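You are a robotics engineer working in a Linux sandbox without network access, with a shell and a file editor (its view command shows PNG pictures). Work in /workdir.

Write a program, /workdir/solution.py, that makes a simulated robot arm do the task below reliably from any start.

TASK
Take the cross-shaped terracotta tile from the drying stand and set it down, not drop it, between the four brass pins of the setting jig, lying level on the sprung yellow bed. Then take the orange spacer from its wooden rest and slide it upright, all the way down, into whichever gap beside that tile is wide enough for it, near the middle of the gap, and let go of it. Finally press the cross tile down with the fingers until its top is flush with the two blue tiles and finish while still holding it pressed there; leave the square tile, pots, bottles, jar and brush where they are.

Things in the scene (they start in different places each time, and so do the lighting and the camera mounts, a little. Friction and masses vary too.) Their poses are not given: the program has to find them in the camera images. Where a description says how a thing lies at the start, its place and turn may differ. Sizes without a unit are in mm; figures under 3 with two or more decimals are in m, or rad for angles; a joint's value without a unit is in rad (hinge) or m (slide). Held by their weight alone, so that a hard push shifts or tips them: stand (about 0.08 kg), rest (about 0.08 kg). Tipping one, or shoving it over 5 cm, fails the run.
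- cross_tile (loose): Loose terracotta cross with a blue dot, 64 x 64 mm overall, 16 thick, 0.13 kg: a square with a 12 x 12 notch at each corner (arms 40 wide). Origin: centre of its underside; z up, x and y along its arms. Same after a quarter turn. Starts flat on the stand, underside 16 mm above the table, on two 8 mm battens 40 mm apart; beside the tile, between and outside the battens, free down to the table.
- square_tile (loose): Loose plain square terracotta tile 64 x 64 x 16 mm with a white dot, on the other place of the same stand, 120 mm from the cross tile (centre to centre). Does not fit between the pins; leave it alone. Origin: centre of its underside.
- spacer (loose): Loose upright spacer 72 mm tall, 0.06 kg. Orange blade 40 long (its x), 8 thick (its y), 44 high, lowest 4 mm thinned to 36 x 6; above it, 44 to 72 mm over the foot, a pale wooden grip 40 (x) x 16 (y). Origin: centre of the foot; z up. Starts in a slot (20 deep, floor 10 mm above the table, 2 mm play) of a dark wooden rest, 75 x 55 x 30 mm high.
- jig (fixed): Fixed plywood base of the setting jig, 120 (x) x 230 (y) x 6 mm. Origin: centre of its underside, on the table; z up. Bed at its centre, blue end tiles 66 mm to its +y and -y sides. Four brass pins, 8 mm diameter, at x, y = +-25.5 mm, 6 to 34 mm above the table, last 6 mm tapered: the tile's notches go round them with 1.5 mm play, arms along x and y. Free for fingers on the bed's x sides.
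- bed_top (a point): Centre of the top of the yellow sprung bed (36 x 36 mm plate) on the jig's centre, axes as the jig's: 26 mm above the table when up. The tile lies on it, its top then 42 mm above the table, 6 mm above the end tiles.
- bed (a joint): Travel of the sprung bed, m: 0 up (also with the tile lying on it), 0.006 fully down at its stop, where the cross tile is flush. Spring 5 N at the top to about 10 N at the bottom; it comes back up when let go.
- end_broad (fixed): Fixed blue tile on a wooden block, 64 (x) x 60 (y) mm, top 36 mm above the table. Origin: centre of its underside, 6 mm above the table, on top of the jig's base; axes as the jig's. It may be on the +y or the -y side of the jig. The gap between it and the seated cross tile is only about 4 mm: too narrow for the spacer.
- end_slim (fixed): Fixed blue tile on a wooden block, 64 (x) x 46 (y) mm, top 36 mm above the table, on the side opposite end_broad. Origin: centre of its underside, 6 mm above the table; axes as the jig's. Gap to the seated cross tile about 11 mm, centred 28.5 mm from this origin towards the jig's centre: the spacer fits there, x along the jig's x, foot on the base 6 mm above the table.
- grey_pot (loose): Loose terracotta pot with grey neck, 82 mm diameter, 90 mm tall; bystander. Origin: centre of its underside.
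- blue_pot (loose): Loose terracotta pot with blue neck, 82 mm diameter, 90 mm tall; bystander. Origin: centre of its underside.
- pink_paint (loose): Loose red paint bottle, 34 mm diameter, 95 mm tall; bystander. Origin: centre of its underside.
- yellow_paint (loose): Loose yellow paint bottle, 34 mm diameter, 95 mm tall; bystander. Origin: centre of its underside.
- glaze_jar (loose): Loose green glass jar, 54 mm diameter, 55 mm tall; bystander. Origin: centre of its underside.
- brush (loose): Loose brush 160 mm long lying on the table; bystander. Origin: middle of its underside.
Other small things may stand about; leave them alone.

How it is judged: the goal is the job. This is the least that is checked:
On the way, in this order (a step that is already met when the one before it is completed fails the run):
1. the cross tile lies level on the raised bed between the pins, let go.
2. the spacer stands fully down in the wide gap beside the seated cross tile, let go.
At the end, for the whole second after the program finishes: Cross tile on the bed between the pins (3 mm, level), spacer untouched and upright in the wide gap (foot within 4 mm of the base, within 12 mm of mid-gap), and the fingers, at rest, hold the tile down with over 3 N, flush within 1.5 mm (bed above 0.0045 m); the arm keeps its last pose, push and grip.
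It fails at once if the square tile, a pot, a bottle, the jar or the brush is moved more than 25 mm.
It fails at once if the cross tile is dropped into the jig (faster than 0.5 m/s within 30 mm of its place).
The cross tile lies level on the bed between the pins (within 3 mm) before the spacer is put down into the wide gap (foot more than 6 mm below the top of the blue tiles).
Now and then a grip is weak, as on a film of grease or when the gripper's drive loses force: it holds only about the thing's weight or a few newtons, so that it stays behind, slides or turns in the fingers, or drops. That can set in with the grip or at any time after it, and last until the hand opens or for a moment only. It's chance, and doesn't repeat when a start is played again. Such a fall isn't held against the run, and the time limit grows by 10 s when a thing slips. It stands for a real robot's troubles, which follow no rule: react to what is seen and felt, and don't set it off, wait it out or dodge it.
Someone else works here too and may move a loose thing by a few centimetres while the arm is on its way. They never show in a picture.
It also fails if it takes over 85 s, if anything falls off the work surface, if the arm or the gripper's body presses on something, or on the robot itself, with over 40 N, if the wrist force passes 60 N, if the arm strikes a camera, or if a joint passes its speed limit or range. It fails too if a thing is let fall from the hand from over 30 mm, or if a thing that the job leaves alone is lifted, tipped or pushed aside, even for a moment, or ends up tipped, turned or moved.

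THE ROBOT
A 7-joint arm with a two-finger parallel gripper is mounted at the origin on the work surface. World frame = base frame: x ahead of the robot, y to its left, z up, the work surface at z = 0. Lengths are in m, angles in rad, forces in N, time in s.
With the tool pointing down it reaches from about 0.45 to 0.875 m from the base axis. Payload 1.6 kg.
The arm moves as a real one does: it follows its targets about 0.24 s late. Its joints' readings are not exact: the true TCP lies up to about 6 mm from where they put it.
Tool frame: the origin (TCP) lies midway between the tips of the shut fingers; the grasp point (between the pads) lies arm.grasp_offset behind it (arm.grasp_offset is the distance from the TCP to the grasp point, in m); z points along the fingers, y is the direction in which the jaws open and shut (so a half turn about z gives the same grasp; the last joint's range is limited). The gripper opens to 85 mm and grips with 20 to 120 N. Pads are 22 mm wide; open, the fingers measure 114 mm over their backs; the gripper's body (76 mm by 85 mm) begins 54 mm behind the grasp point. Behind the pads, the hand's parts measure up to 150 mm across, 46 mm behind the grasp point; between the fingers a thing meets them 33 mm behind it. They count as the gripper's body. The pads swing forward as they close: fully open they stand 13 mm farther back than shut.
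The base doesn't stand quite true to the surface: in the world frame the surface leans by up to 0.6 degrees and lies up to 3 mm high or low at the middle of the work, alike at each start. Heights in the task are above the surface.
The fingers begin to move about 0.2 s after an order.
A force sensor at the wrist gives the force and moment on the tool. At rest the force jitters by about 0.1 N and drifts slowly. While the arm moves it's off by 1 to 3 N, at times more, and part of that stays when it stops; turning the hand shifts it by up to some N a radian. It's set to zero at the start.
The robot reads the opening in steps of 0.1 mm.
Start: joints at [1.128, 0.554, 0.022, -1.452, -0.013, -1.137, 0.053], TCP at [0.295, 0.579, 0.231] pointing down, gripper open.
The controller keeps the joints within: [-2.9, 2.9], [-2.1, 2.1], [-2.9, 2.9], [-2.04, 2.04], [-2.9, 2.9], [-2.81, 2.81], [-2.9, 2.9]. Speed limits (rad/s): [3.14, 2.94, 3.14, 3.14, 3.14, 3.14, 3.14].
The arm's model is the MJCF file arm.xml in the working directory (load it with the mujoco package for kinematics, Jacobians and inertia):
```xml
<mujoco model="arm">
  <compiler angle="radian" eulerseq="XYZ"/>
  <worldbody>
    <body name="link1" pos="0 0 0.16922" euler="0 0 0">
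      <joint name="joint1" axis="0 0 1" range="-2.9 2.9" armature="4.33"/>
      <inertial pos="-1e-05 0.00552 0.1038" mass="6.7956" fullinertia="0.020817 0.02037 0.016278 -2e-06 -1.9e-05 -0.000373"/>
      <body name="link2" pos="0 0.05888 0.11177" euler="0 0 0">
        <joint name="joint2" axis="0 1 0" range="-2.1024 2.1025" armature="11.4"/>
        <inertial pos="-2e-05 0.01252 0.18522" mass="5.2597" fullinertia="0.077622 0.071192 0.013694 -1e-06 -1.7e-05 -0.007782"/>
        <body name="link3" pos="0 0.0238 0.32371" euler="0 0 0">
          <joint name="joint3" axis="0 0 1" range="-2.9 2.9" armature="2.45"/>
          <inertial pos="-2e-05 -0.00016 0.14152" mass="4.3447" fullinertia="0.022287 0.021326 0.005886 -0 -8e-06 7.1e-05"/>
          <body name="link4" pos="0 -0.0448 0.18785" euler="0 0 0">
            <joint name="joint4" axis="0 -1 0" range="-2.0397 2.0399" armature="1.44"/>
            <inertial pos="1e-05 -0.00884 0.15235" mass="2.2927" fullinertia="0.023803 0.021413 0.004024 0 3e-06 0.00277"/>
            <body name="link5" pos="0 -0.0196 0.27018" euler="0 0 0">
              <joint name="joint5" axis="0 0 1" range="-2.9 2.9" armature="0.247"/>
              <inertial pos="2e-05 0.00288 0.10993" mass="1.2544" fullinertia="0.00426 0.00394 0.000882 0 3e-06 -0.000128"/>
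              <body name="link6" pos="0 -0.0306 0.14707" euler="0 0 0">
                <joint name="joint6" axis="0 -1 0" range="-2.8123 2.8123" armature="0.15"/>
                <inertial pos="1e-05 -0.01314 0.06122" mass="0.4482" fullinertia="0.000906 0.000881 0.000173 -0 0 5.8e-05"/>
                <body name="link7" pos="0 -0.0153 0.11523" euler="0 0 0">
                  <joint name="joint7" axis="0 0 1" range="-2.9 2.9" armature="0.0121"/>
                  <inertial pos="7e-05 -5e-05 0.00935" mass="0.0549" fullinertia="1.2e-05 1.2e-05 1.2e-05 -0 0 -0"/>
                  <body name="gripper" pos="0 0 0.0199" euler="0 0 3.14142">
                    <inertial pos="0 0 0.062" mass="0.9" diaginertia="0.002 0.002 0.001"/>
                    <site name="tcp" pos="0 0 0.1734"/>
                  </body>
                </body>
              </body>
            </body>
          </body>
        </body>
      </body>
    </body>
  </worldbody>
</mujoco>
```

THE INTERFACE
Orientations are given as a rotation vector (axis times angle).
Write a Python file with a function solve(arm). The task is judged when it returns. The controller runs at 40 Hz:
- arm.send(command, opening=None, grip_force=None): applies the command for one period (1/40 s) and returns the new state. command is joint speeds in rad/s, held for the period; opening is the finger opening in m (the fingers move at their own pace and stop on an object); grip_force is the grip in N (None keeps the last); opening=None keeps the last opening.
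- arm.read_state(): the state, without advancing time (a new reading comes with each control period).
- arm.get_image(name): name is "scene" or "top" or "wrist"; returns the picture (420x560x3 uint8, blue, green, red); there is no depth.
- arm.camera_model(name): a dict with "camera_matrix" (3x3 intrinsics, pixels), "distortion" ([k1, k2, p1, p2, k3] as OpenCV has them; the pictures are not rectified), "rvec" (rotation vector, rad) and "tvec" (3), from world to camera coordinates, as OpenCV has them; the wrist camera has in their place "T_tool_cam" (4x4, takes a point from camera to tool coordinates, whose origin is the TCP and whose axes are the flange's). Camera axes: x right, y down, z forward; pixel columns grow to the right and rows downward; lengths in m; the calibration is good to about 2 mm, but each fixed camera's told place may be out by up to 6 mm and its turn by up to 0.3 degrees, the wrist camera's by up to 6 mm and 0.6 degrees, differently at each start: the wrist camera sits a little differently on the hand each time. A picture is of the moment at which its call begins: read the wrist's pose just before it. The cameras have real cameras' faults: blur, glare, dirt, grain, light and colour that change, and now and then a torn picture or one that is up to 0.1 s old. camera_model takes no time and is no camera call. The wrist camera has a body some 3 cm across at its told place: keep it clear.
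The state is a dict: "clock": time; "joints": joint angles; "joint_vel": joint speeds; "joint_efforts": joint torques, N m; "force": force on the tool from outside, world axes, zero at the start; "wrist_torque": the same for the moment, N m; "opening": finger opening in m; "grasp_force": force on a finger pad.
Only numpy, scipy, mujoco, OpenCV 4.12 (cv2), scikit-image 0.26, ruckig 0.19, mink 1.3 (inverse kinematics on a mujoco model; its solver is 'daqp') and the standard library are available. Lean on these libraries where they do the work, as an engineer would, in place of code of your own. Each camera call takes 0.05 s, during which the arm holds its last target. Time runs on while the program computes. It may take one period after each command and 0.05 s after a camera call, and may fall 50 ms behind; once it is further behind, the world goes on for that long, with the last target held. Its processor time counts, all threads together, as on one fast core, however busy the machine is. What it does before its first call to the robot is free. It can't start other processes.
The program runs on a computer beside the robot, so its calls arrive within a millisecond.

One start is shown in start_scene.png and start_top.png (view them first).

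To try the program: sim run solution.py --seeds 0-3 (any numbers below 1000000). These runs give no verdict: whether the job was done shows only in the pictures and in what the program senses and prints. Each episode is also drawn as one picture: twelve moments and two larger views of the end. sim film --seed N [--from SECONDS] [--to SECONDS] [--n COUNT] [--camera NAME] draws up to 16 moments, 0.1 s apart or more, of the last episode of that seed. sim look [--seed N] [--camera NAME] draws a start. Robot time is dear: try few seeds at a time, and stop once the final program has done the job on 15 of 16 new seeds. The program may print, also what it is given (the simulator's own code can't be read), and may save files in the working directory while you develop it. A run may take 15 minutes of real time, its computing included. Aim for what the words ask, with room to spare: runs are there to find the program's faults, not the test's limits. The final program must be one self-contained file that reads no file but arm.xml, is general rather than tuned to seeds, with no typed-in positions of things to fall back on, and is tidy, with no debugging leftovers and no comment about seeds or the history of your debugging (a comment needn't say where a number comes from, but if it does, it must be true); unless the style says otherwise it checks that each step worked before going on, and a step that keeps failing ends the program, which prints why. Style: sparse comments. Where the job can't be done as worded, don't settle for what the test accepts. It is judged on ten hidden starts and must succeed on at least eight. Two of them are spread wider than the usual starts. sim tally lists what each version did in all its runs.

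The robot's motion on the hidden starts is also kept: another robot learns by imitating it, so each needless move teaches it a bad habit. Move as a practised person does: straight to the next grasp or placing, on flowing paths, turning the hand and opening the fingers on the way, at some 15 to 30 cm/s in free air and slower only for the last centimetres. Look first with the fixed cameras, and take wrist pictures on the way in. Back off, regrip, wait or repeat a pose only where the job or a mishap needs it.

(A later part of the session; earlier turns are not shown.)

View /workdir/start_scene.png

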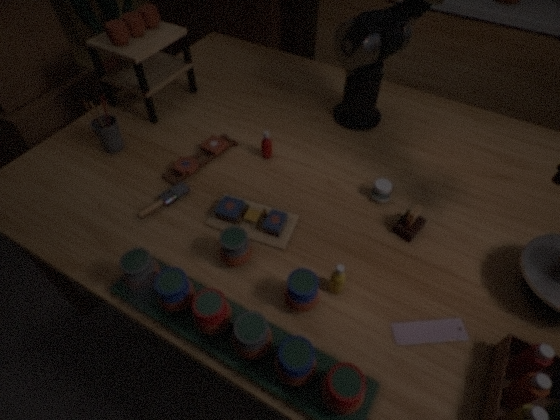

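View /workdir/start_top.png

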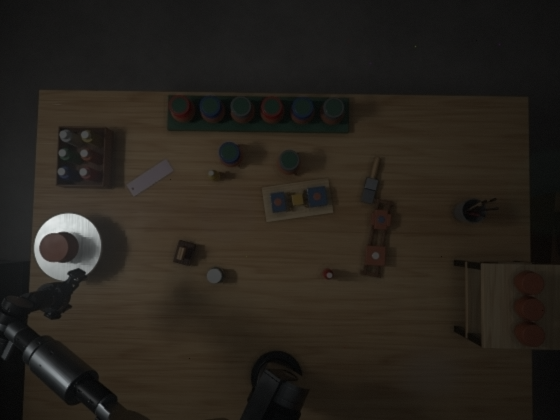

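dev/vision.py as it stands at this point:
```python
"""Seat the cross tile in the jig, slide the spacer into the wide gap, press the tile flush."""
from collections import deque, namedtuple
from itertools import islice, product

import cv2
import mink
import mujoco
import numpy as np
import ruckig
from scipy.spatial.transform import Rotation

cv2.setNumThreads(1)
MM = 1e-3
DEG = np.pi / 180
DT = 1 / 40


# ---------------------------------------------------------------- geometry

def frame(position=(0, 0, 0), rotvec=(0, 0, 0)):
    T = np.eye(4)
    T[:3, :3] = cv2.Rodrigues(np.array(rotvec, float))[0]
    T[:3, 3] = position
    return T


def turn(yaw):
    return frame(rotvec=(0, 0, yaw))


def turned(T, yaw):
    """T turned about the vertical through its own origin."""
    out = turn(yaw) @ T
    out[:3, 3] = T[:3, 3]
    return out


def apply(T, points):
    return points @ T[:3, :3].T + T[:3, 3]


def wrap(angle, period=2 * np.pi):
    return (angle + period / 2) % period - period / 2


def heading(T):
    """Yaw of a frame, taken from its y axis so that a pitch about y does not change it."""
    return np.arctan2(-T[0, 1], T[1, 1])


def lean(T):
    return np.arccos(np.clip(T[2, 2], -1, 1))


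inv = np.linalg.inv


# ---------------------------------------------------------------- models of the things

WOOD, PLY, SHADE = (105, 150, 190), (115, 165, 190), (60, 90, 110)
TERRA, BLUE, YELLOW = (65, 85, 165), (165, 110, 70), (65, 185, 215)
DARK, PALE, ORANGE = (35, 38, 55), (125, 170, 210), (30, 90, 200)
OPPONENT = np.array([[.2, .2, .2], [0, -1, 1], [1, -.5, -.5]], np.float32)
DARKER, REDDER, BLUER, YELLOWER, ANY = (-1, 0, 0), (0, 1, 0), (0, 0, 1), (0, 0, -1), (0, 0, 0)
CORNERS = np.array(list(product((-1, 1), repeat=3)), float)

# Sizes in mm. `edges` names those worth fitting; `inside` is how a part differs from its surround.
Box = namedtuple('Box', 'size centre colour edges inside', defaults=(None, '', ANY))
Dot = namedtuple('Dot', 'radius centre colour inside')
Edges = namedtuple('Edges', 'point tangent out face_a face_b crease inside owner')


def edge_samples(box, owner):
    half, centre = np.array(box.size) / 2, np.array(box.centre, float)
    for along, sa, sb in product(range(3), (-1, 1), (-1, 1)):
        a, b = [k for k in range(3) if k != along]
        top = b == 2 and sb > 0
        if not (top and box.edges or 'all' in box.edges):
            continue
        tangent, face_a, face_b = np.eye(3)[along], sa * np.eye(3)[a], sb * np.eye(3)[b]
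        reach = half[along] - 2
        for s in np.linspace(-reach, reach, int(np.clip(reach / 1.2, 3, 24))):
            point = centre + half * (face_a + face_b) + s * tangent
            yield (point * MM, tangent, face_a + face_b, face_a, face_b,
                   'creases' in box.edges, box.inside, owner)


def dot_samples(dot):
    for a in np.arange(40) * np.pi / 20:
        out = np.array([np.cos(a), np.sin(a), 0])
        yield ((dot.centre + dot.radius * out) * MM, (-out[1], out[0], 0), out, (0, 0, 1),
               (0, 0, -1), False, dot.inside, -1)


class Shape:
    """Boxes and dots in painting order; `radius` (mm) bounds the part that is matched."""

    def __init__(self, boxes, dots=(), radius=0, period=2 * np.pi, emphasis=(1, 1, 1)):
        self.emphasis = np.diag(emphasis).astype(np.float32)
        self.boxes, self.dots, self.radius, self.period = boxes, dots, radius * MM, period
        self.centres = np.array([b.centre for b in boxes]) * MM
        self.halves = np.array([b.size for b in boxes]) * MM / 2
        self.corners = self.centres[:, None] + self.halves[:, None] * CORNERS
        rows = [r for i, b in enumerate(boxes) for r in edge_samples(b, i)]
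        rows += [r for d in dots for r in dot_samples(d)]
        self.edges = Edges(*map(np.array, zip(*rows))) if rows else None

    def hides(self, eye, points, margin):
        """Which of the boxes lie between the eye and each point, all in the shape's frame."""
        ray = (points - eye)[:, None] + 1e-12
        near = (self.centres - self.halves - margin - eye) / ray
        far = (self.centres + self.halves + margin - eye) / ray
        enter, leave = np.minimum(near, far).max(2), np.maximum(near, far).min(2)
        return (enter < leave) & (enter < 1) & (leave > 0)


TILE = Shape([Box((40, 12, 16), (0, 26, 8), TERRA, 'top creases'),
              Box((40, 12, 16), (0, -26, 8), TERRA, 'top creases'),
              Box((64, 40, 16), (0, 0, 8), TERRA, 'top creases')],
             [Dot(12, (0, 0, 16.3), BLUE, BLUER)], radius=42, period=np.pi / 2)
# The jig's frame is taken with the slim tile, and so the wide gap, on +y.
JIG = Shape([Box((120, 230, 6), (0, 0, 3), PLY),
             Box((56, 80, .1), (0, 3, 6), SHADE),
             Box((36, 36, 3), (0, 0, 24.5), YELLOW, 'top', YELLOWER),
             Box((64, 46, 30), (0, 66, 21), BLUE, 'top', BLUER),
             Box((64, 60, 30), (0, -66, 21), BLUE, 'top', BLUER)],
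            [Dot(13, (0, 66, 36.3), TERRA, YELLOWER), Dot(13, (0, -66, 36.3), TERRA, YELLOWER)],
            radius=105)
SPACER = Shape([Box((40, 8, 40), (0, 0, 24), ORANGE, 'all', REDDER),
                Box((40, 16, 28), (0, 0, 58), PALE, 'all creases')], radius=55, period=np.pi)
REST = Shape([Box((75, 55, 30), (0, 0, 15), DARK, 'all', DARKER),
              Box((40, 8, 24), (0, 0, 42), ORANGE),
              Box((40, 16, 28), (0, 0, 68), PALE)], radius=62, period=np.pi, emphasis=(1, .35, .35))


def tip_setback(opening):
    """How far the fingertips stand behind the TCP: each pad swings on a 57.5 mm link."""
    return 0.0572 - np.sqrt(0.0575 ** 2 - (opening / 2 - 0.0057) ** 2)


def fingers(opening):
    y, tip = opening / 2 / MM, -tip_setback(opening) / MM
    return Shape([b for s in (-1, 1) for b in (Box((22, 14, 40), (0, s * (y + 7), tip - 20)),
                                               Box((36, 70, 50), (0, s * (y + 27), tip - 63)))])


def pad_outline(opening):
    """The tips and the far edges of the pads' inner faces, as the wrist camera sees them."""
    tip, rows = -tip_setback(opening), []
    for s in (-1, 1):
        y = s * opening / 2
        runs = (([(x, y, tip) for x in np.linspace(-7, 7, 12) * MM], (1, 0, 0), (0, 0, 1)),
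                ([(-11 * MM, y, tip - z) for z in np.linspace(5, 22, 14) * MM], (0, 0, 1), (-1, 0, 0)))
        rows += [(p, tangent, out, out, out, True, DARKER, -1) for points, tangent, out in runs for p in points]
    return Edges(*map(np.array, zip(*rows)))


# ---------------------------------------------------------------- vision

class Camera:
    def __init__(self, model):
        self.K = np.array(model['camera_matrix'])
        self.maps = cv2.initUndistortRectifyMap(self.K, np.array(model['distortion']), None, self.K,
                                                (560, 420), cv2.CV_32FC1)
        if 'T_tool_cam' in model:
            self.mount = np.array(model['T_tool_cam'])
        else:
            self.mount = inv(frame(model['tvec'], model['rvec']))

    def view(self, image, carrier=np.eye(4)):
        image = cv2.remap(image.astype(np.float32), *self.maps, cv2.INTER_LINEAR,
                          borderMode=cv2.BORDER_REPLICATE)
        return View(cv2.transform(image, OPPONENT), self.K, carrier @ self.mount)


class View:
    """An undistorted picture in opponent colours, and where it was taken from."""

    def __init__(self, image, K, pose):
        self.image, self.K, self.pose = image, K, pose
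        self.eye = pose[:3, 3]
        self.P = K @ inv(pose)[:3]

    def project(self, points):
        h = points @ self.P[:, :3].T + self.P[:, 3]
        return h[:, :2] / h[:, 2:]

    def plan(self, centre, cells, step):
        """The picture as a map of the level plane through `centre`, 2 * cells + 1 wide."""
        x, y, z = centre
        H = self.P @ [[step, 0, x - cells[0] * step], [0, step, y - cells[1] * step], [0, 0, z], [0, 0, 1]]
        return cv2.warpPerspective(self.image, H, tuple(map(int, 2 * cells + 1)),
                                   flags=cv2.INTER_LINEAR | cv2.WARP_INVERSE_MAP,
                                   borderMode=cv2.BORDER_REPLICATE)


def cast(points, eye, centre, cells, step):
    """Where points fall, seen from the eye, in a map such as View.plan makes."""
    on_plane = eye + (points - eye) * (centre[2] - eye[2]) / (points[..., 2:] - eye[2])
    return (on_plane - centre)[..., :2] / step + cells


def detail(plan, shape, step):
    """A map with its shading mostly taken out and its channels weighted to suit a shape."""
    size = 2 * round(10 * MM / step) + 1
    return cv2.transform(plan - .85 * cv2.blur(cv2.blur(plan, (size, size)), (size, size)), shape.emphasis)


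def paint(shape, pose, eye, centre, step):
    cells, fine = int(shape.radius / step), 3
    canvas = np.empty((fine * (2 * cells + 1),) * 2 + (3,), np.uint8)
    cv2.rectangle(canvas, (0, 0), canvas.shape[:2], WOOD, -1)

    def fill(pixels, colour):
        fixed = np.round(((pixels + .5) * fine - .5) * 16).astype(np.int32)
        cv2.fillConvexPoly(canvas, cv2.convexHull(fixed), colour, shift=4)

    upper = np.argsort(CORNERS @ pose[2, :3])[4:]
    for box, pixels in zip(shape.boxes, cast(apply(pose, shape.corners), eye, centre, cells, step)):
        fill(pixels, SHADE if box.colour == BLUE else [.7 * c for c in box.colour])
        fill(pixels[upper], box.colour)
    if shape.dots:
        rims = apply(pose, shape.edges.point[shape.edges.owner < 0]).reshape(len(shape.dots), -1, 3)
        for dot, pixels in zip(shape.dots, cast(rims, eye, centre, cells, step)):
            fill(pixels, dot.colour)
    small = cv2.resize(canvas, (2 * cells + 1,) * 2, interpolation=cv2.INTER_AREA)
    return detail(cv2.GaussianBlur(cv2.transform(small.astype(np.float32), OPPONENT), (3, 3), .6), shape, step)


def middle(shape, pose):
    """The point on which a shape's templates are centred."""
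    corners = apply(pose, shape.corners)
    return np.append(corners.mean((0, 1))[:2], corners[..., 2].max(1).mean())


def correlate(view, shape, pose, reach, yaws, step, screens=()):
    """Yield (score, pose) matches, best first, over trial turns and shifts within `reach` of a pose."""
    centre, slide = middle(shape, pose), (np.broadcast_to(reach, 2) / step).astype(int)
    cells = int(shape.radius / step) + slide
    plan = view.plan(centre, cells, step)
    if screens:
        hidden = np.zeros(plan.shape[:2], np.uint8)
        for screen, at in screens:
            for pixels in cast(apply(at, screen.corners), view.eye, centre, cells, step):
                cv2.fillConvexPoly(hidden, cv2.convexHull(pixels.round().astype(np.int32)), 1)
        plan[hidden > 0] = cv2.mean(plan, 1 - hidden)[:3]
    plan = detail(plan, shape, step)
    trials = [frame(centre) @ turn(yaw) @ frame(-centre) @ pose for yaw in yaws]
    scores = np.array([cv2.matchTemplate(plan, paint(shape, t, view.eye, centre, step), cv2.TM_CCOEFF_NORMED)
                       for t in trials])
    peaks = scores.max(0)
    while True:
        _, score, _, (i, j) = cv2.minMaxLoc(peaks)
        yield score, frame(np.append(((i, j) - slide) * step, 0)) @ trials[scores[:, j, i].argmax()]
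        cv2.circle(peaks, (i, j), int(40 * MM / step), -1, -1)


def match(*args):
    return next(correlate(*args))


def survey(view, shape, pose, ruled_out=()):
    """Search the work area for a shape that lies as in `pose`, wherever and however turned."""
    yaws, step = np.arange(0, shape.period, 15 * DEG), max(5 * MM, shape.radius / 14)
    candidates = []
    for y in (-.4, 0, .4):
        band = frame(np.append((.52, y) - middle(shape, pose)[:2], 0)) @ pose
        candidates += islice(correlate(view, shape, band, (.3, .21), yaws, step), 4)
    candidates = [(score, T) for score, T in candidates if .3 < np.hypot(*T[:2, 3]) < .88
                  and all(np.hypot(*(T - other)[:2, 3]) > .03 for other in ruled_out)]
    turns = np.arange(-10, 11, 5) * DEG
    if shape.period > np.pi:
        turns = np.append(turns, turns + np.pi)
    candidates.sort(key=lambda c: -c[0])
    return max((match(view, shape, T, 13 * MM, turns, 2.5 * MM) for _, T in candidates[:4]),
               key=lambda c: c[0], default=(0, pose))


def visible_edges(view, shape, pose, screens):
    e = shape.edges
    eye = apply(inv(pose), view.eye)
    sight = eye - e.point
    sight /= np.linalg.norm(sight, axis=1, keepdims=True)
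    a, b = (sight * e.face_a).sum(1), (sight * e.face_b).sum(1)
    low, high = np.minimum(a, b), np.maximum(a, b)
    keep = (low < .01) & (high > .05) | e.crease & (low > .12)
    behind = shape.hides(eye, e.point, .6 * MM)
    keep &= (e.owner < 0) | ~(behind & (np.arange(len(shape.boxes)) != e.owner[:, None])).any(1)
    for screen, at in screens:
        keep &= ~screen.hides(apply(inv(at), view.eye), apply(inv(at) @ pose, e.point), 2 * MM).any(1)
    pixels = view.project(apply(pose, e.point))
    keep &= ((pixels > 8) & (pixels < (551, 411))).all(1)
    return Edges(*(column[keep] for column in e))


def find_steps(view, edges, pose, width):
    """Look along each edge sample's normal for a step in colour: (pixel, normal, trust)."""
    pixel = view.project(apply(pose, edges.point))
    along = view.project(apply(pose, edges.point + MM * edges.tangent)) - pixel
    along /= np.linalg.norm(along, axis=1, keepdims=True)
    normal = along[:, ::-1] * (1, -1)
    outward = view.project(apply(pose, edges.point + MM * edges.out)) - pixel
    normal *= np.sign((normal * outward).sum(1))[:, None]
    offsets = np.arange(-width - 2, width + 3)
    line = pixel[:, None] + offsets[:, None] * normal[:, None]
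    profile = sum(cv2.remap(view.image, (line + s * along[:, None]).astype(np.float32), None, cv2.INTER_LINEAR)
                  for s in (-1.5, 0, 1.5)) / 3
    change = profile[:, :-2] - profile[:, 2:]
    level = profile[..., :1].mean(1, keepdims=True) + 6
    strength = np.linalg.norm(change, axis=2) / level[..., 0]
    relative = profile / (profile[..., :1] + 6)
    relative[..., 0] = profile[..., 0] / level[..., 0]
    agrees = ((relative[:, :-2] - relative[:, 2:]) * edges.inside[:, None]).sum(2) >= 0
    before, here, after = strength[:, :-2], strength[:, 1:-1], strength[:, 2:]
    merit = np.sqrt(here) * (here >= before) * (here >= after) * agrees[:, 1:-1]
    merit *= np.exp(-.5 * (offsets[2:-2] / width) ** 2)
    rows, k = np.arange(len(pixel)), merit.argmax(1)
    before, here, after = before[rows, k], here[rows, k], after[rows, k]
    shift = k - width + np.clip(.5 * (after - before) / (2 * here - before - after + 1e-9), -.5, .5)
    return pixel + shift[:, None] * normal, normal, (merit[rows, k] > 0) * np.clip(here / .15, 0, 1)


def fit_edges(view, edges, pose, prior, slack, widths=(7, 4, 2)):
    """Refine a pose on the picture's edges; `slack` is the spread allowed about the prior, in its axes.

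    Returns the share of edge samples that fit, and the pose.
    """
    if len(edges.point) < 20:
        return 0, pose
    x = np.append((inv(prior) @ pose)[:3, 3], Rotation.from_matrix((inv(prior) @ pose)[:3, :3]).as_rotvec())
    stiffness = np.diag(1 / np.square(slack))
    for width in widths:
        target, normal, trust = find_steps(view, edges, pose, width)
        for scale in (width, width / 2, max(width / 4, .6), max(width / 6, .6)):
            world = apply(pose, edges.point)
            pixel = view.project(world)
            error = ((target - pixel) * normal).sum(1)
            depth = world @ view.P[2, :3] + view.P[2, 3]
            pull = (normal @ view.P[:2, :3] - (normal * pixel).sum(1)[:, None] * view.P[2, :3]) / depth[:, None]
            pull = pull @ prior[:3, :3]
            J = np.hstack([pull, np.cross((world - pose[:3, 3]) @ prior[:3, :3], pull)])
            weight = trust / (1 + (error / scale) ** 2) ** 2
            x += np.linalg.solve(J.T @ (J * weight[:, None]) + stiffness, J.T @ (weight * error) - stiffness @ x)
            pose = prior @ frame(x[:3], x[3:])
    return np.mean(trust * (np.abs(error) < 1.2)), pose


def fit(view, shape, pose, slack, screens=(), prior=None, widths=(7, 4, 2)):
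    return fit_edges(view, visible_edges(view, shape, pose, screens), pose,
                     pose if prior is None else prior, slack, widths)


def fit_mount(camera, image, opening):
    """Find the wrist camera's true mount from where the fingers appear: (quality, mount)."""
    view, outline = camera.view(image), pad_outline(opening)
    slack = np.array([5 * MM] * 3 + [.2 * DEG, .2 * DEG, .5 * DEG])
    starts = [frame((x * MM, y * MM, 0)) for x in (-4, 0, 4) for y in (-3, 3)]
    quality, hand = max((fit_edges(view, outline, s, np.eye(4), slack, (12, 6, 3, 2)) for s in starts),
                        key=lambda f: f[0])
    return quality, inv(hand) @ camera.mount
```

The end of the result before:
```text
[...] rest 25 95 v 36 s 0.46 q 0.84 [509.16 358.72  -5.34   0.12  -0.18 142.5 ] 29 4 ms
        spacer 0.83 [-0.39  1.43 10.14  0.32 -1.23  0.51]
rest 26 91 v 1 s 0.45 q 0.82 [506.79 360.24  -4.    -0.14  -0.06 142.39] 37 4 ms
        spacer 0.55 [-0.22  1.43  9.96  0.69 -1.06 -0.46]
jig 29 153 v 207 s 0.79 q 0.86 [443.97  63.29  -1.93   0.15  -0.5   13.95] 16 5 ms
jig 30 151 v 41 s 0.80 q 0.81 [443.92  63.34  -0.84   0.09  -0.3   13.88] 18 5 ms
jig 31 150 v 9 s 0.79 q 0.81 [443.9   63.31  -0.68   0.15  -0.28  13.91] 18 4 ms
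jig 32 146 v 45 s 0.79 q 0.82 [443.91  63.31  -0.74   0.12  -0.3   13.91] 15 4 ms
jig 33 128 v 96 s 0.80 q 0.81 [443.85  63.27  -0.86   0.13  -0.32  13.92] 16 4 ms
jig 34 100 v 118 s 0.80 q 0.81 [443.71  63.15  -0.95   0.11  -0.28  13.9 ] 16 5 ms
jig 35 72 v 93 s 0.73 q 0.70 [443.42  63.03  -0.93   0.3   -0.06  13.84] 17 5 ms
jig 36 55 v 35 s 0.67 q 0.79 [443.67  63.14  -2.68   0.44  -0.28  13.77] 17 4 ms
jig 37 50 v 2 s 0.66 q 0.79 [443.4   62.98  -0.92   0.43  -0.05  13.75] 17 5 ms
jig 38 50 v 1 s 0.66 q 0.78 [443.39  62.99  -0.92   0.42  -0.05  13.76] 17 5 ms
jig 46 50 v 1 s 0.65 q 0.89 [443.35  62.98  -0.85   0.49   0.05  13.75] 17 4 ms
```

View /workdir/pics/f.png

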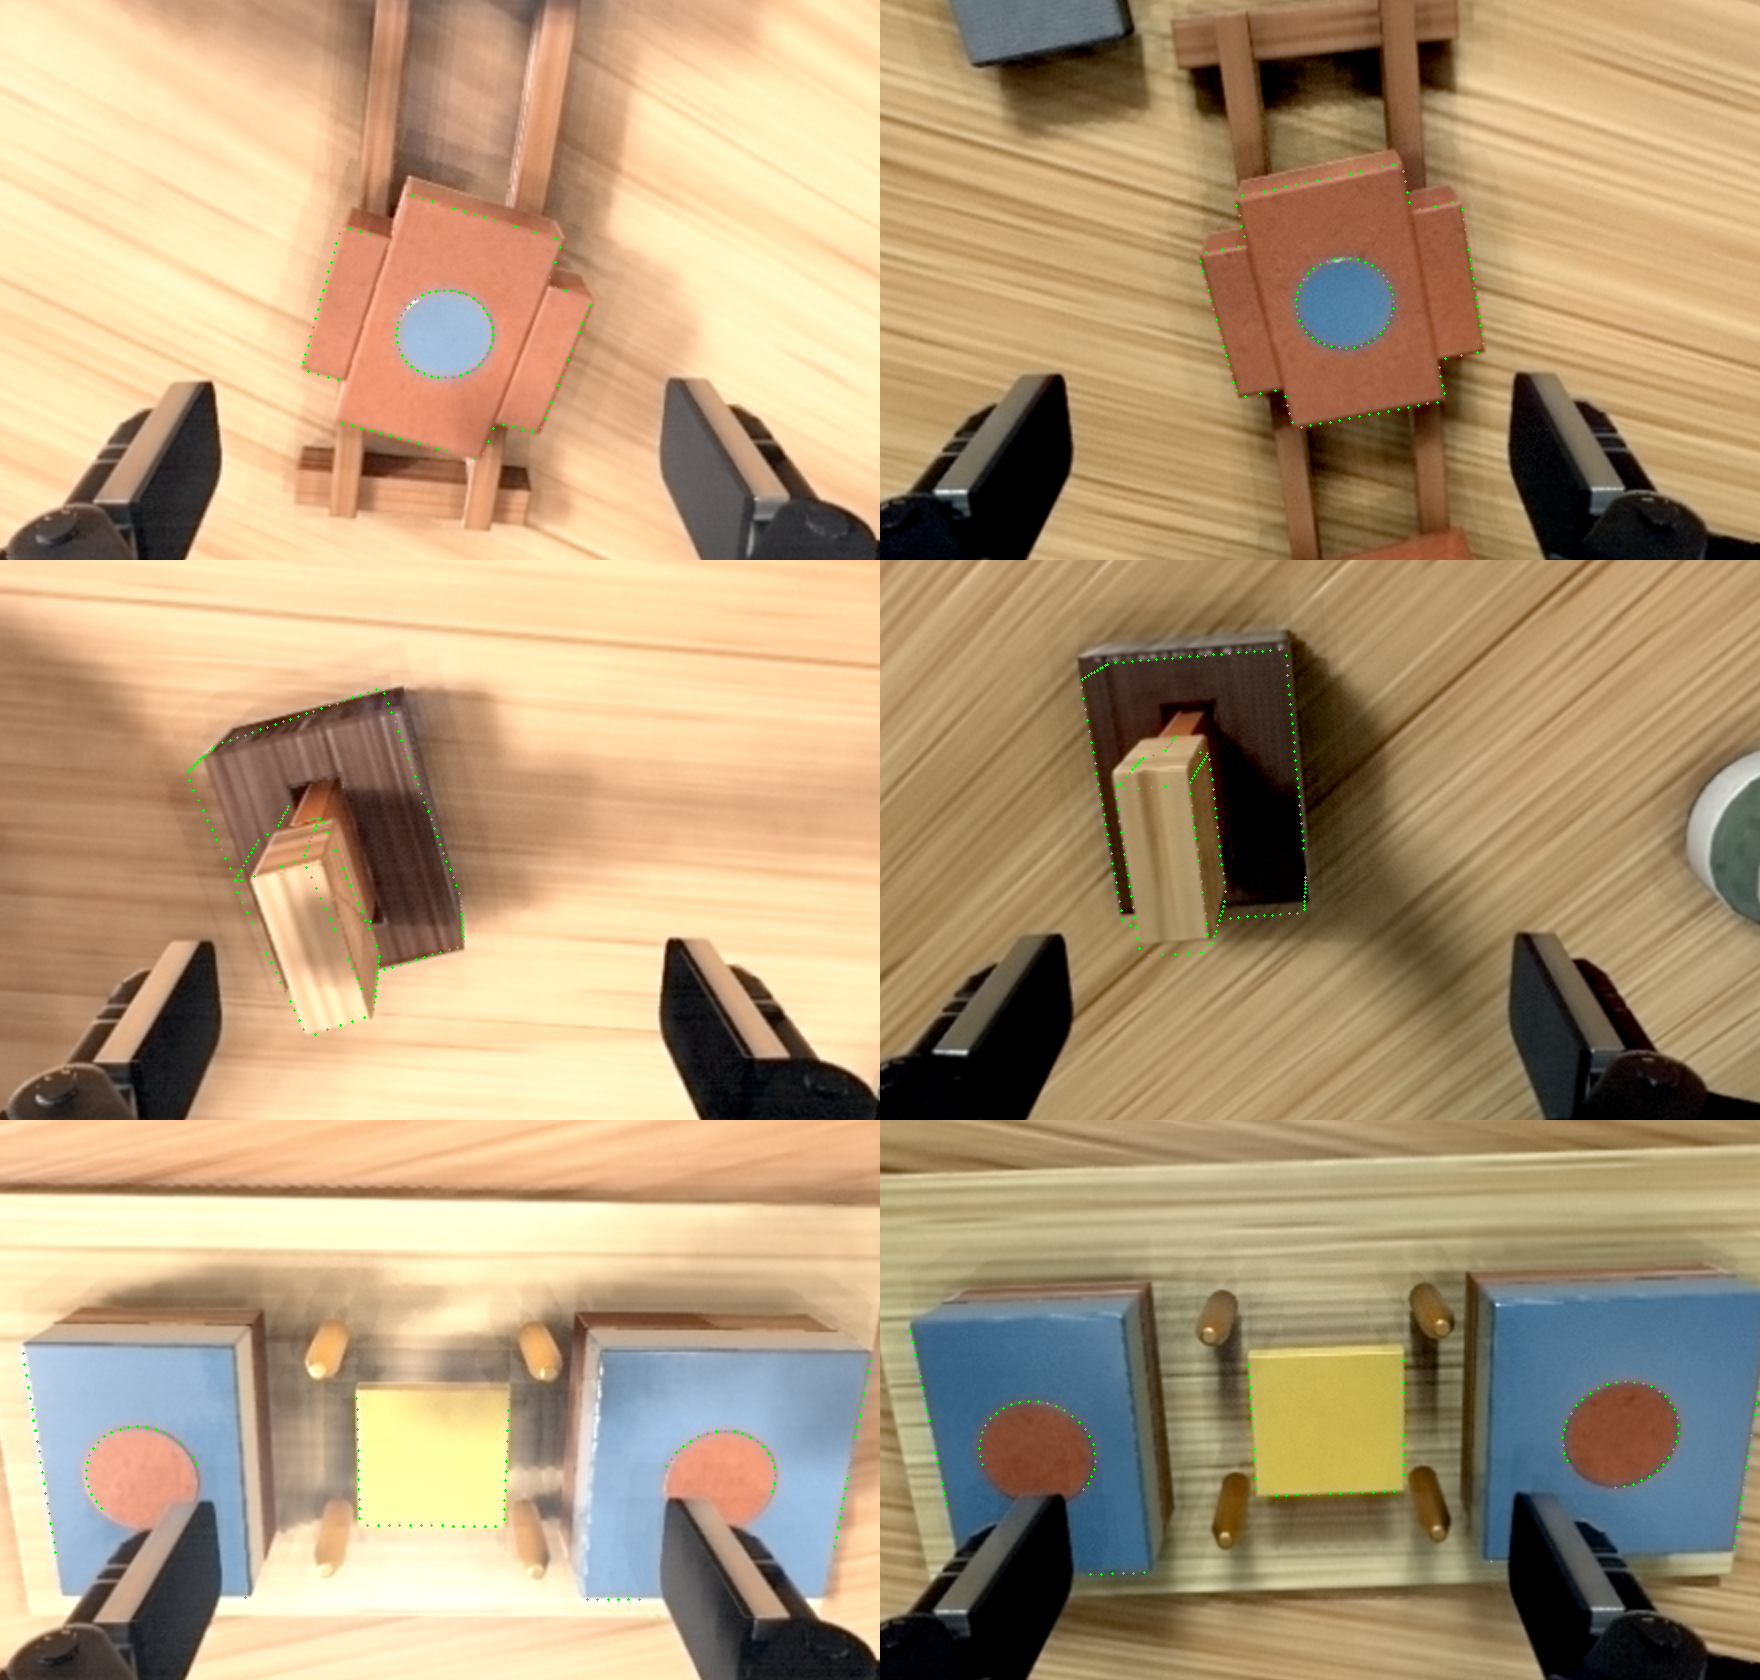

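```bash
cd /workdir; python - <<'E'
s=open('dev/vision.py').read()
a=s.index("def fingers(");b=s.index("# ---------------------------------------------------------------- vision")
s=s[:a]+'''def fingers(opening):
    y, tip = opening / 2 / MM, tip_setback(opening) / MM
    return Shape([b for s in (-1, 1) for b in (Box((22, 14, 40), (0, s * (y + 7), tip + 20)),
                                               Box((36, 70, 50), (0, s * (y + 27), tip + 63)))])


def pad_outline(opening):
    """The tips and the far edges of the pads' inner faces, as the wrist camera sees them."""
    tip, rows = tip_setback(opening), []
    for y in (-opening / 2, opening / 2):
        runs = (([(x, y, tip) for x in np.linspace(-7, 7, 12) * MM], (1, 0, 0), (0, 0, -1)),
                ([(-11 * MM, y, tip + z) for z in np.linspace(5, 22, 14) * MM], (0, 0, 1), (-1, 0, 0)))
        rows += [(p, tangent, out, out, out, True, DARKER, -1) for points, tangent, out in runs for p in points]
    return Edges(*map(np.array, zip(*rows)))


'''+s[b:]
s=s.replace("self.mount = np.array(model['T_tool_cam'])","self.mount = FLIP @ model['T_tool_cam']")
s=s.replace("inv = np.linalg.inv\n",'''def pitch(T):
    return np.arctan2(-T[2, 0], T[2, 2])


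def levelled(T, pivot=(0, 0, 0)):
    """T set level about a point of its own."""
    return frame(apply(T, np.array(pivot)), (0, 0, heading(T))) @ frame(np.negative(pivot))


def apart(A, B):
    return np.hypot(*(A[:2, 3] - B[:2, 3]))


inv = np.linalg.inv
# The hand frame is the tool frame turned over: z runs up the fingers, the camera is on +x.
FLIP = frame(rotvec=(np.pi, 0, 0))
''')
open('dev/vision.py','w').write(s)
E
cat > dev/task.py <<'E'


class Track:
    """A thing's pose, kept as the median of its last few sightings."""

    def __init__(self, shape, pose, slack):
        self.shape, self.pose, self.slack = shape, pose, slack
        self.sightings = deque(maxlen=3)
        self.misses = 0

    def restart(self, pose):
        self.pose, self.misses = pose, 0
        self.sightings.clear()

    def add(self, quality, pose):
        log('see', self.shape.name, round(quality, 2), pose)
        if quality < GOOD_FIT:
            self.misses += 1
            return False
        if self.sightings and np.linalg.norm((pose - self.pose)[:3, 3]) > 8 * MM:
            self.sightings.clear()
        self.sightings.append(pose)
        self.misses = 0
        if len(self.sightings) == 3:
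            rotations = Rotation.from_matrix([(inv(pose) @ T)[:3, :3] for T in self.sightings])
            position = np.median([T[:3, 3] for T in self.sightings], axis=0)
            pose = pose @ frame(rotvec=np.median(rotations.as_rotvec(), axis=0))
            pose[:3, 3] = position
        self.pose = pose
        return True

    def steady(self, tolerance):
        return (len(self.sightings) == 3 and self.misses < 2
                and all(apart(T, self.pose) < tolerance for T in list(self.sightings)[1:]))

    def follow(self, view, screens, reach, swing):
        """Refit the thing where it was; if it is not there, search within `reach` and `swing`."""
        shape, quality, pose = self.shape, 0, self.pose
        if self.sightings:
            quality, pose = fit(view, shape, pose, self.slack, screens, levelled(pose))
        if quality < .7:
            turns = 7.5 * DEG * np.arange(-round(swing / (7.5 * DEG)), round(swing / (7.5 * DEG)) + 1)
            score, guess = match(view, shape, levelled(self.pose), reach, turns, 2.5 * MM, screens)
            log('match', shape.name, round(score, 2), guess)
            if score > GOOD_MATCH:
                quality, pose = max((quality, pose), fit(view, shape, guess, self.slack, screens, None, (9, 6, 3, 2)),
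                                    key=lambda f: f[0])
        return self.add(quality, pose)


GOOD_FIT, GOOD_MATCH = .55, .35


# ---------------------------------------------------------------- motion

class Failure(Exception):
    pass


class Mishap(Exception):
    pass


class Dropped(Mishap):
    pass


class Axes:
    """Jerk-limited set points for a group of coordinates."""

    def __init__(self, position):
        n = len(position)
        self.generator, self.out = ruckig.Ruckig(n, DT), ruckig.OutputParameter(n)
        self.input = ruckig.InputParameter(n)
        self.input.synchronization = ruckig.Synchronization.Phase
        self.halt(position)
        self.aim(position, np.ones(n), np.ones(n))

    @property
    def position(self):
        return np.array(self.input.current_position)

    def halt(self, position):
        self.input.current_position = self.input.target_position = list(position)
        self.input.current_velocity = self.input.current_acceleration = [0.] * len(position)

    def aim(self, target, speed, acceleration):
        self.input.target_position, self.input.max_velocity = list(target), list(speed)
        self.input.max_acceleration = list(acceleration)
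        self.input.max_jerk = [7 * a for a in acceleration]

    def step(self):
        self.generator.update(self.input, self.out)
        self.out.pass_to_input(self.input)


class Robot:
    """Moves the hand in cylinder coordinates, so that its paths arc round the base."""

    def __init__(self, arm):
        self.model = mujoco.MjModel.from_xml_path('arm.xml')
        self.data = mujoco.MjData(self.model)
        self.config = mink.Configuration(self.model)
        self.tcp_task = mink.FrameTask('tcp', 'site', position_cost=1, orientation_cost=.3)
        self.elbow_task = mink.PostureTask(self.model, cost=[0, 0, .02, 0, 0, 0, 0])
        self.limits = [mink.ConfigurationLimit(self.model, min_distance_from_limits=.025)]
        self.arm = arm
        self.state = arm.read_state()
        q = self.state['joints']
        self.config.update(q)
        self.hand = self.kinematics(q)
        x, y, z = self.hand[:3, 3]
        self.across = Axes([np.hypot(x, y), np.arctan2(y, x), heading(self.hand), pitch(self.hand), q[2]])
        self.up = Axes([z])
        self.opening, self.owed = WIDE_OPEN, 0
        self.sag, self.recent = np.zeros(2), deque([self.hand[:2, 3]] * 10, maxlen=10)
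        self.forces = deque([self.state['force']] * 16, maxlen=16)

    def kinematics(self, q):
        self.data.qpos[:] = q
        mujoco.mj_kinematics(self.model, self.data)
        T = frame(self.data.site_xpos[0])
        T[:3, :3] = self.data.site_xmat[0].reshape(3, 3)
        return T @ FLIP

    @property
    def clock(self):
        return self.state['clock']

    @property
    def set_point(self):
        r, bearing, yaw, tilt, _ = self.across.position
        position = (r * np.cos(bearing), r * np.sin(bearing), self.up.position[0])
        return frame(position, (0, 0, yaw)) @ frame(rotvec=(0, tilt, 0))

    @property
    def speed(self):
        ahead = self.kinematics(self.state['joints'] + .01 * self.state['joint_vel'])
        return (ahead - self.hand)[:3, 3] / .01

    def wrist_angle(self, T):
        """Roughly the last joint's angle at a hand pose."""
        return wrap(np.arctan2(T[1, 3], T[0, 3]) - heading(T))

    def aim_across(self, T):
        x, y = T[:2, 3] - self.sag
        r, bearing = np.hypot(x, y), np.arctan2(y, x)
        now = self.across.position
        # Close to the base the elbow must swing out for the hand to get down to the table.
        swivel = min(now[4], np.clip(-9 * (.53 - r), -1.3, 0))
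        target = np.array([r, bearing, bearing - self.wrist_angle(T), pitch(T), swivel])
        radius = max(r, now[0])
        gentle = np.clip(apart(T, self.set_point) / .02, .3, 1) if self.idle else 1
        self.across.aim(target, (.2, .28 / radius, 1.3, .7, .8), gentle * np.array([.6, .7 / radius, 3, 2, 2]))

    @property
    def idle(self):
        return np.abs(self.across.input.current_velocity[:2]).max() < .02

    def aim_up(self, z, speed=.22):
        self.up.aim([z], [speed], [.8])

    def stop_here(self):
        """Call off the rest of a descent that the lagging arm has yet to make."""
        self.up.halt([self.hand[2, 3]])

    def tick(self, steps=1):
        for _ in range(steps + self.owed):
            self.across.step()
            self.up.step()
            self.recent.append(self.set_point[:2, 3])
        self.owed = 0
        before = self.config.q
        self.tcp_task.set_target(mink.SE3.from_matrix(self.set_point @ FLIP))
        self.elbow_task.set_target(np.eye(7)[2] * self.across.position[4])
        velocity = mink.solve_ik(self.config, [self.tcp_task, self.elbow_task], DT, 'daqp',
                                 damping=1e-6, limits=self.limits)
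        velocity /= max(1, np.abs(velocity).max() / 2.6)
        self.config.update(before + velocity * DT)
        self.state = self.arm.send(velocity, opening=self.opening, grip_force=GRIP)
        self.hand = self.kinematics(self.state['joints'])
        self.forces.append(self.state['force'])
        if np.linalg.norm(self.recent[-1] - self.recent[0]) < 2 * MM:
            self.sag += .05 * (np.clip(self.hand[:2, 3] - self.recent[0], -1.5 * MM, 1.5 * MM) - self.sag)
        trace(self)

    def picture(self, name):
        """A picture holds the arm's target for two periods: make one up before it and one after."""
        self.tick(2)
        self.owed = 1
        return self.arm.get_image(name)

    def push(self):
        """The force felt now, beyond what was felt a moment ago."""
        return self.forces[-1] - np.median(list(self.forces)[:8], axis=0)


# ---------------------------------------------------------------- the job

WIDE_OPEN, GRIP = .085, 30
CRUISE = .12          # the lowest point of hand and load clears bottles and pots
RESTING = np.array([10 * MM, 10 * MM, 5 * MM, .5 * DEG, .5 * DEG, 5 * DEG])
LOOSE = np.array([10 * MM, 10 * MM, 5 * MM, 2 * DEG, 2 * DEG, 5 * DEG])
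PINCHED = np.array([3 * MM, .7 * MM, 3 * MM, .3 * DEG, 1 * DEG, .4 * DEG])
BED_TOP, BASE_TOP = 26 * MM, 6 * MM
BLOCK = Shape(REST.boxes[:1])


class Job:
    def __init__(self, arm):
        self.robot = Robot(arm)
        self.top, self.wrist = Camera(arm.camera_model('top')), Camera(arm.camera_model('wrist'))
        self.last_look = -1
        self.held, self.width = None, 0

    def run(self):
        self.calibrate()
        view = self.top_view()
        self.jig = Track(JIG, self.find(view, JIG, np.eye(4), 'jig'), RESTING)
        self.tile = Track(TILE, self.find(view, TILE, frame((0, 0, 16 * MM)), 'cross tile'), LOOSE)
        self.rest = Track(REST, self.find(view, REST, np.eye(4), 'spacer'), RESTING)
        self.spacer = Track(SPACER, self.rest.pose @ frame((0, 0, 10 * MM)), LOOSE)
        self.persist('seat the tile', self.pick_tile, self.seat_tile)
        self.persist('set the spacer', self.pick_spacer, self.insert_spacer)
        self.persist('press the tile', self.press)

    def persist(self, what, *steps):
        for _ in range(4):
            try:
                for step in steps:
                    log('STEP', step.__name__)
                    step()
                return
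            except Mishap as mishap:
                print(f'{self.robot.clock:.1f} s, trying to {what}: {mishap}')
        raise Failure(f'could not {what}')

    # Looking

    def calibrate(self):
        robot = self.robot
        for _ in range(4):
            quality, mount = fit_mount(self.wrist, robot.picture('wrist'), robot.state['opening'])
            log('mount', quality, mount @ inv(self.wrist.mount))
            if quality > .7:
                self.wrist.mount = mount
                return
        raise Failure('the wrist camera does not see the fingers')

    def top_view(self):
        return self.top.view(np.mean([self.robot.picture('top') for _ in range(2)], axis=0))

    def find(self, view, shape, pose, name):
        score, pose = survey(view, shape, pose)
        log('survey', name, score, pose)
        if score < GOOD_MATCH:
            raise Failure(f'the {name} is not to be seen')
        return pose

    def look(self):
        """A wrist picture, and the things that may hide others in it."""
        robot = self.robot
        image = robot.picture('wrist')
        keep(self, image)
        self.last_look = robot.clock
        return self.wrist.view(image, robot.hand), [(fingers(robot.state['opening']), robot.hand)]

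    def watch_load(self, view, screens):
        """Refit the held thing in the hand; return the screens with the thing added."""
        held, hand = self.held, self.robot.hand
        pose = hand @ held.pose
        prior = hand @ frame((held.pose[0, 3], 0, held.pose[2, 3]), (0, pitch(held.pose), 0))
        quality, pose = fit(view, held.shape, pose, PINCHED, screens, prior)
        held.add(quality, inv(hand) @ pose)
        return screens + [(held.shape, hand @ held.pose)]

    # Moving

    def tick(self):
        self.robot.tick()
        if self.held and self.robot.state['opening'] < self.width - 5 * MM:
            self.held = None
            raise Dropped('it slipped out of the fingers')

    def approach(self, goal, see, sure, cruise, gate, tolerance, landing):
        """Fly to `goal()`, calling `see` on the way in, and return a little above it, still descending.

        The hand gets below `gate` over the goal only once it is `sure()` and within `tolerance`.
        """
        robot, arrived = self.robot, None
        while True:
            target, now = goal(), robot.set_point
            distance, height = apart(target, now), now[2, 3] - target[2, 3]
            askew = abs(wrap(heading(target) - heading(now)))
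            near = distance < .045 and askew < 25 * DEG
            if near or now[2, 3] > cruise - .05:
                robot.aim_across(target)
            aligned = (sure() and apart(target, robot.hand) < tolerance
                       and abs(wrap(heading(target) - heading(robot.hand))) < tolerance / .04)
            if not near:
                robot.aim_up(cruise, .22 if now[2, 3] < cruise else .05)
            elif aligned or distance < .012 and height < gate - MM:
                robot.aim_up(target[2, 3] + (0 if aligned else gate), min(.2, landing + 2.5 * max(height - gate, 0)))
            else:
                robot.aim_up(target[2, 3] + gate + 2 * MM + distance, min(.2, landing + 2.5 * max(height - gate, 0)))
            if aligned and height < gate - 2 * MM:
                return
            arrived = arrived or near and robot.clock
            if arrived and robot.clock > arrived + 5:
                raise Mishap('could not get a steady sight of it')
            if apart(target, robot.hand) < .08 and robot.clock > self.last_look + .14:
                see(*self.look())
            self.tick()

    def lower(self, goal, see, speed, beyond, limit):
        """Go on down to `goal()`, or `beyond` it, until a push of `limit` is met; return that push."""
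        robot, began = self.robot, self.robot.clock
        while robot.clock < began + 6:
            target = goal()
            height = robot.hand[2, 3] - target[2, 3]
            robot.aim_across(target)
            robot.aim_up(target[2, 3] - beyond, speed(robot.set_point[2, 3] - target[2, 3]))
            if see and height > 7 * MM and robot.clock > self.last_look + .2:
                see(*self.look())
            self.tick()
            push = robot.push()
            if push[2] > limit or np.hypot(*push[:2]) > 12:
                robot.stop_here()
                log('touch', height / MM, push)
                return push
            if height < 2 * MM - beyond:
                return None

    def nearest_turn(self, poses):
        """Of several hand poses that would do, the one that takes least turning."""
        robot = self.robot
        now = robot.wrist_angle(robot.hand)
        return min((T for T in poses if abs(robot.wrist_angle(T)) < 2.3),
                   key=lambda T: abs(robot.wrist_angle(T) - now) + abs(wrap(heading(T) - heading(robot.hand))))

    def grasp(self, track, offset, width, see, sure, gate):
        robot, shape = self.robot, track.shape
        pivot = offset[:3, 3]

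        def options():
            return [levelled(track.pose, pivot) @ turn(a) @ offset for a in np.arange(0, 2 * np.pi - .1, shape.period)]

        chosen = self.nearest_turn(options())

        def goal():
            nonlocal chosen
            chosen = min(options(), key=lambda T: abs(wrap(heading(T) - heading(chosen))))
            return chosen

        self.approach(goal, see, sure, CRUISE + .01, gate, 3 * MM, .07)
        if self.lower(goal, None, lambda h: .07, 0, 8) is not None:
            raise Mishap('the fingers met something on the way down')
        robot.opening, began = 0, robot.clock
        while robot.state['grasp_force'] < GRIP / 2 and robot.clock < began + 1:
            self.tick()
        log('gripped', robot.state['opening'], robot.state['grasp_force'])
        if abs(robot.state['opening'] - width) > 4 * MM:
            raise Mishap('the grasp missed')
        guess = inv(robot.hand) @ track.pose
        self.held, self.width = Track(shape, frame((guess[0, 3], 0, guess[2, 3])), PINCHED), width

    def placing(self, spot):
        """A goal for the hand that brings the held thing to `spot()`."""
        def hand_pose(T):
            held = self.held.pose
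            tilt = -pitch(held) if abs(pitch(held)) > 1.5 * DEG else 0
            T = T @ turn(-heading(held)) @ frame(rotvec=(0, tilt, 0))
            return T @ frame(-held[:3, 3])

        chosen = self.nearest_turn([spot(), spot() @ turn(np.pi)])
        side = turn(np.pi * (abs(wrap(heading(chosen) - heading(spot()))) > 1))
        return lambda: hand_pose(spot() @ side)

    def release(self, track):
        robot = self.robot
        track.restart(robot.hand @ self.held.pose)
        self.held, robot.opening, began = None, self.width + 16 * MM, robot.clock
        while robot.state['opening'] < self.width + 5 * MM:
            self.tick()
            if robot.clock > began + 2:
                raise Failure('the fingers do not open')

    # Steps

    def pick_tile(self):
        tile = self.tile
        self.robot.opening = WIDE_OPEN
        offset = frame((0, 0, 3 * MM - tip_setback(64 * MM)))
        self.grasp(tile, offset, 64 * MM, lambda view, screens: tile.follow(view, screens, .06, 45 * DEG),
                   lambda: tile.steady(1.5 * MM), 22 * MM)

    def seat_tile(self):
        robot, jig, tile = self.robot, self.jig, self.tile

        def see(view, screens):
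            jig.follow(view, self.watch_load(view, screens), .03, 7.5 * DEG)

        goal = self.placing(lambda: levelled(jig.pose, (0, 0, 36 * MM)) @ frame((0, 0, BED_TOP)))
        self.approach(goal, see, lambda: jig.steady(.7 * MM) and self.held.steady(.7 * MM),
                      CRUISE, 18 * MM, .8 * MM, .03)
        push = self.lower(goal, see, lambda h: .02 if h > 4 * MM else .012, 5 * MM, 2.5)
        log('held', self.held.pose, 'jig', jig.pose)
        self.release(tile)
        robot.aim_up(CRUISE)
        for _ in range(3):
            view, screens = self.look()
            tile.follow(view, screens, .02, 15 * DEG)
            jig.follow(view, screens + [(TILE, tile.pose)], .01, 0)
            log('seated', inv(jig.pose) @ tile.pose)
            self.tick()

    def pick_spacer(self):
        rest, spacer = self.rest, self.spacer
        self.robot.opening = 45 * MM

        def see(view, screens):
            if rest.follow(view, screens, .06, 22.5 * DEG):
                guess = levelled(rest.sightings[-1], (0, 0, 30 * MM)) @ frame((0, 0, 10 * MM))
                slack = np.array([MM, MM, MM, 3 * DEG, 2 * DEG, 3 * DEG])
                spacer.add(*fit(view, SPACER, guess, slack, screens + [(BLOCK, rest.pose)]))

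        self.grasp(spacer, frame((0, 0, 47 * MM)), 16 * MM, see, lambda: spacer.steady(1.5 * MM), 32 * MM)

    def insert_spacer(self):
        robot, jig, tile, spacer = self.robot, self.jig, self.tile, self.spacer
        jig.sightings.clear()

        def see(view, screens):
            screens = self.watch_load(view, screens)
            seat = inv(jig.pose) @ tile.pose
            if jig.follow(view, screens + [(TILE, tile.pose)], .02, 0):
                tile.pose = jig.pose @ seat
                quality, pose = fit(view, TILE, jig.sightings[-1] @ seat, LOOSE, screens)
                log('tile in jig', quality, inv(jig.sightings[-1]) @ pose)

        goal = self.placing(lambda: levelled(jig.pose, (0, 0, 36 * MM)) @ frame((0, 37.5 * MM, BASE_TOP)))
        self.approach(goal, see, lambda: jig.steady(.7 * MM), CRUISE + 47 * MM, 46 * MM, .8 * MM, .03)
        push = self.lower(goal, None, lambda h: .022 if h > 28 * MM else min(.04, .007 + 2.5 * max(h - 2 * MM, 0)), 6 * MM, 3)
        log('held', self.held.pose, 'jig', jig.pose)
        self.release(spacer)
        robot.aim_up(robot.hand[2, 3] + 36 * MM, .15)
        for _ in range(2):
            view, screens = self.look()
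            spacer.add(*fit(view, SPACER, spacer.pose, LOOSE, screens + [(JIG, jig.pose), (TILE, tile.pose)]))
            log('stood', inv(jig.pose) @ spacer.pose)
            self.tick()

    def press(self):
        robot = self.robot
        spot = levelled(self.jig.pose, (0, 0, 36 * MM)) @ frame((0, -8 * MM, 42 * MM))
        spot = self.nearest_turn([spot, spot @ turn(np.pi)])
        over = spot[2, 3] + 36 * MM
        robot.aim_up(over + 12 * MM, .15)
        while robot.set_point[2, 3] < over + 2 * MM:
            self.tick()
        robot.opening = 0
        robot.aim_across(spot)
        while apart(spot, robot.set_point) > 12 * MM:
            self.tick()
        if self.lower(lambda: spot, None, lambda h: min(.1, .01 + 3 * max(h - 3 * MM, 0)), 6 * MM, 2.5) is None:
            raise Mishap('the tile was not felt')
        zero, touched = np.median(list(robot.forces)[:8], axis=0)[2], robot.hand[2, 3]
        z = touched - 7 * MM
        for _ in range(6):
            robot.aim_up(z, .012)
            while abs(robot.up.position[0] - z) > 1e-5:
                self.tick()
            for _ in range(14):
                self.tick()
            force, travel = robot.state['force'][2] - zero, touched - robot.hand[2, 3]
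            log('pressing', force, travel / MM)
            if 13 < force < 28:
                break
            z -= np.clip((18 - force) / 18, -1, 1) * MM


def solve(arm):
    job = Job(arm)
    try:
        job.run()
        print('done')
    except Failure as failure:
        print(f'stopped: {failure}')
E
cat > dev/hooks.py <<'E'


import pickle, time, traceback
LOG, TRACE, PICS, NOW = [], [], [], [0]
for _n in ('TILE', 'JIG', 'SPACER', 'REST'):
    globals()[_n].name = _n
def _f(a):
    if isinstance(a, np.ndarray) and a.shape == (4, 4):
        a = np.r_[a[:3, 3] * 1e3, Rotation.from_matrix(a[:3, :3]).as_euler('xyz', degrees=True)]
    if isinstance(a, np.ndarray): return np.array2string(a, precision=2, suppress_small=True, max_line_width=200)
    return '%.3f' % a if isinstance(a, float) else str(a)
def log(*a): LOG.append((NOW[0], a))
def trace(r):
    NOW[0] = r.clock
    TRACE.append((r.clock, r.set_point, r.hand, r.state))
def keep(j, im):
    PICS.append(dict(t=j.robot.clock, im=im, hand=j.robot.hand, op=j.robot.state['opening'], mount=j.wrist.mount, held=j.held and j.held.pose, poses={k: getattr(j, k).pose for k in ('jig', 'tile', 'rest', 'spacer')}))
_solve = solve
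def solve(arm):
    try: _solve(arm)
    except Exception: print(traceback.format_exc())
    finally:
        name = '%d' % (time.time_ns() // 1000 % 10 ** 11)
        lines = ['%6.2f ' % t + ' '.join(map(_f, a)) for t, a in LOG]
        open('/workdir/data/r%s.txt' % name, 'w').write('\n'.join(lines))
        pickle.dump(dict(trace=TRACE, pics=PICS, m=arm.camera_model('wrist')), open('/workdir/data/r%s.pkl' % name, 'wb'))
        print('r' + name)
        print('\n'.join(l for l in lines if l.split()[1] not in QUIET))
QUIET = ('see', 'match', 'tile', 'mount', 'survey')
E
cat dev/vision.py dev/task.py dev/hooks.py > dev/run.py; sim run dev/run.py --seeds 0-1
```

```text
seed 0: ran (30.14 s, 0.27 s of it while the program computed)
  peaks (forces smoothed over 0.04 s; joint_speed as a share of its limit): {'wrist_N': 26.78, 'joint_speed': 0.39}
  printed:
    done
    r22015335063
      0.17 STEP pick_tile
      9.28 gripped 0.063 29.620
      9.28 STEP seat_tile
     14.58 touch 8.157 [-0.38  0.71  5.95]
     14.58 held [ 0.92 -0.06  2.52  0.06 -0.22 -0.13] jig [518.56  15.13  -1.53   0.52   0.07 -12.95]
     14.86 seated [ 2.27 -0.86 29.12  0.22 -2.75 -1.19]
     14.96 seated [-0.32 -0.82 26.59 -0.4  -0.18  0.  ]
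     15.06 seated [-0.34 -0.78 26.56 -0.22 -0.11 -0.16]
     15.13 STEP pick_spacer
     19.46 gripped 0.015 31.690
     19.46 STEP insert_spacer
     25.31 touch -2.605 [ 0.23 -0.09  5.56]
     25.31 held [ -2.37  -0.12 -52.55   0.12   0.29   0.  ] jig [518.94  15.36  -2.34  -0.02  -0.38 -12.77]
     25.58 stood [ 1.54 37.81  8.73  0.76  0.93  0.91]
     25.68 stood [ 1.6  37.25  7.86  1.23  0.54  1.02]
     25.76 STEP press
     27.76 touch 2.272 [-0.61  1.01  3.21]
     28.78 pressing 15.424 6.015
seed 1: ran (24.6 s, 0.2 s of it while the program computed)
  peaks (forces smoothed over 0.04 s; joint_speed as a share of its limit): {'wrist_N': 29.72, 'joint_speed': 0.44}
  printed:
    done
    r22001079996
      0.17 STEP pick_tile
      6.00 gripped 0.063 31.600
      6.00 STEP seat_tile
     10.38 touch 6.827 [-1.26  1.11 12.  ]
     10.38 held [-1.07 -0.    1.64  0.02 -2.51  0.11] jig [443.33  62.89  -0.64   0.3    0.18  13.87]
     10.65 seated [ 1.05  0.57 26.87 -0.01 -2.61 -0.28]
     10.75 seated [ 0.68  0.22 26.66 -0.87 -2.19  0.  ]
     10.85 seated [ 0.71  0.32 26.66 -0.19 -2.29 -0.1 ]
     10.93 STEP pick_spacer
     14.82 gripped 0.015 31.399
     14.82 STEP insert_spacer
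     19.73 touch 0.230 [-1.57  0.16  6.66]
     19.73 held [ -0.21  -0.04 -48.05  -0.01   0.    -0.02] jig [444.09  63.39  -0.88   0.31  -0.33  13.93]
     20.00 stood [-0.77 37.61  5.15 -0.05  0.28 -0.47]
     20.10 stood [-1.04 37.69  4.59  0.77  0.06 -0.31]
     20.18 STEP press
     22.27 touch 1.444 [0.38 0.08 3.22]
     23.30 pressing 17.006 6.119
seed 0 drawn, picture: /workdir/pics/film_18_0.png
seed 1 drawn, picture: /workdir/pics/film_18_1.png
2 run
```

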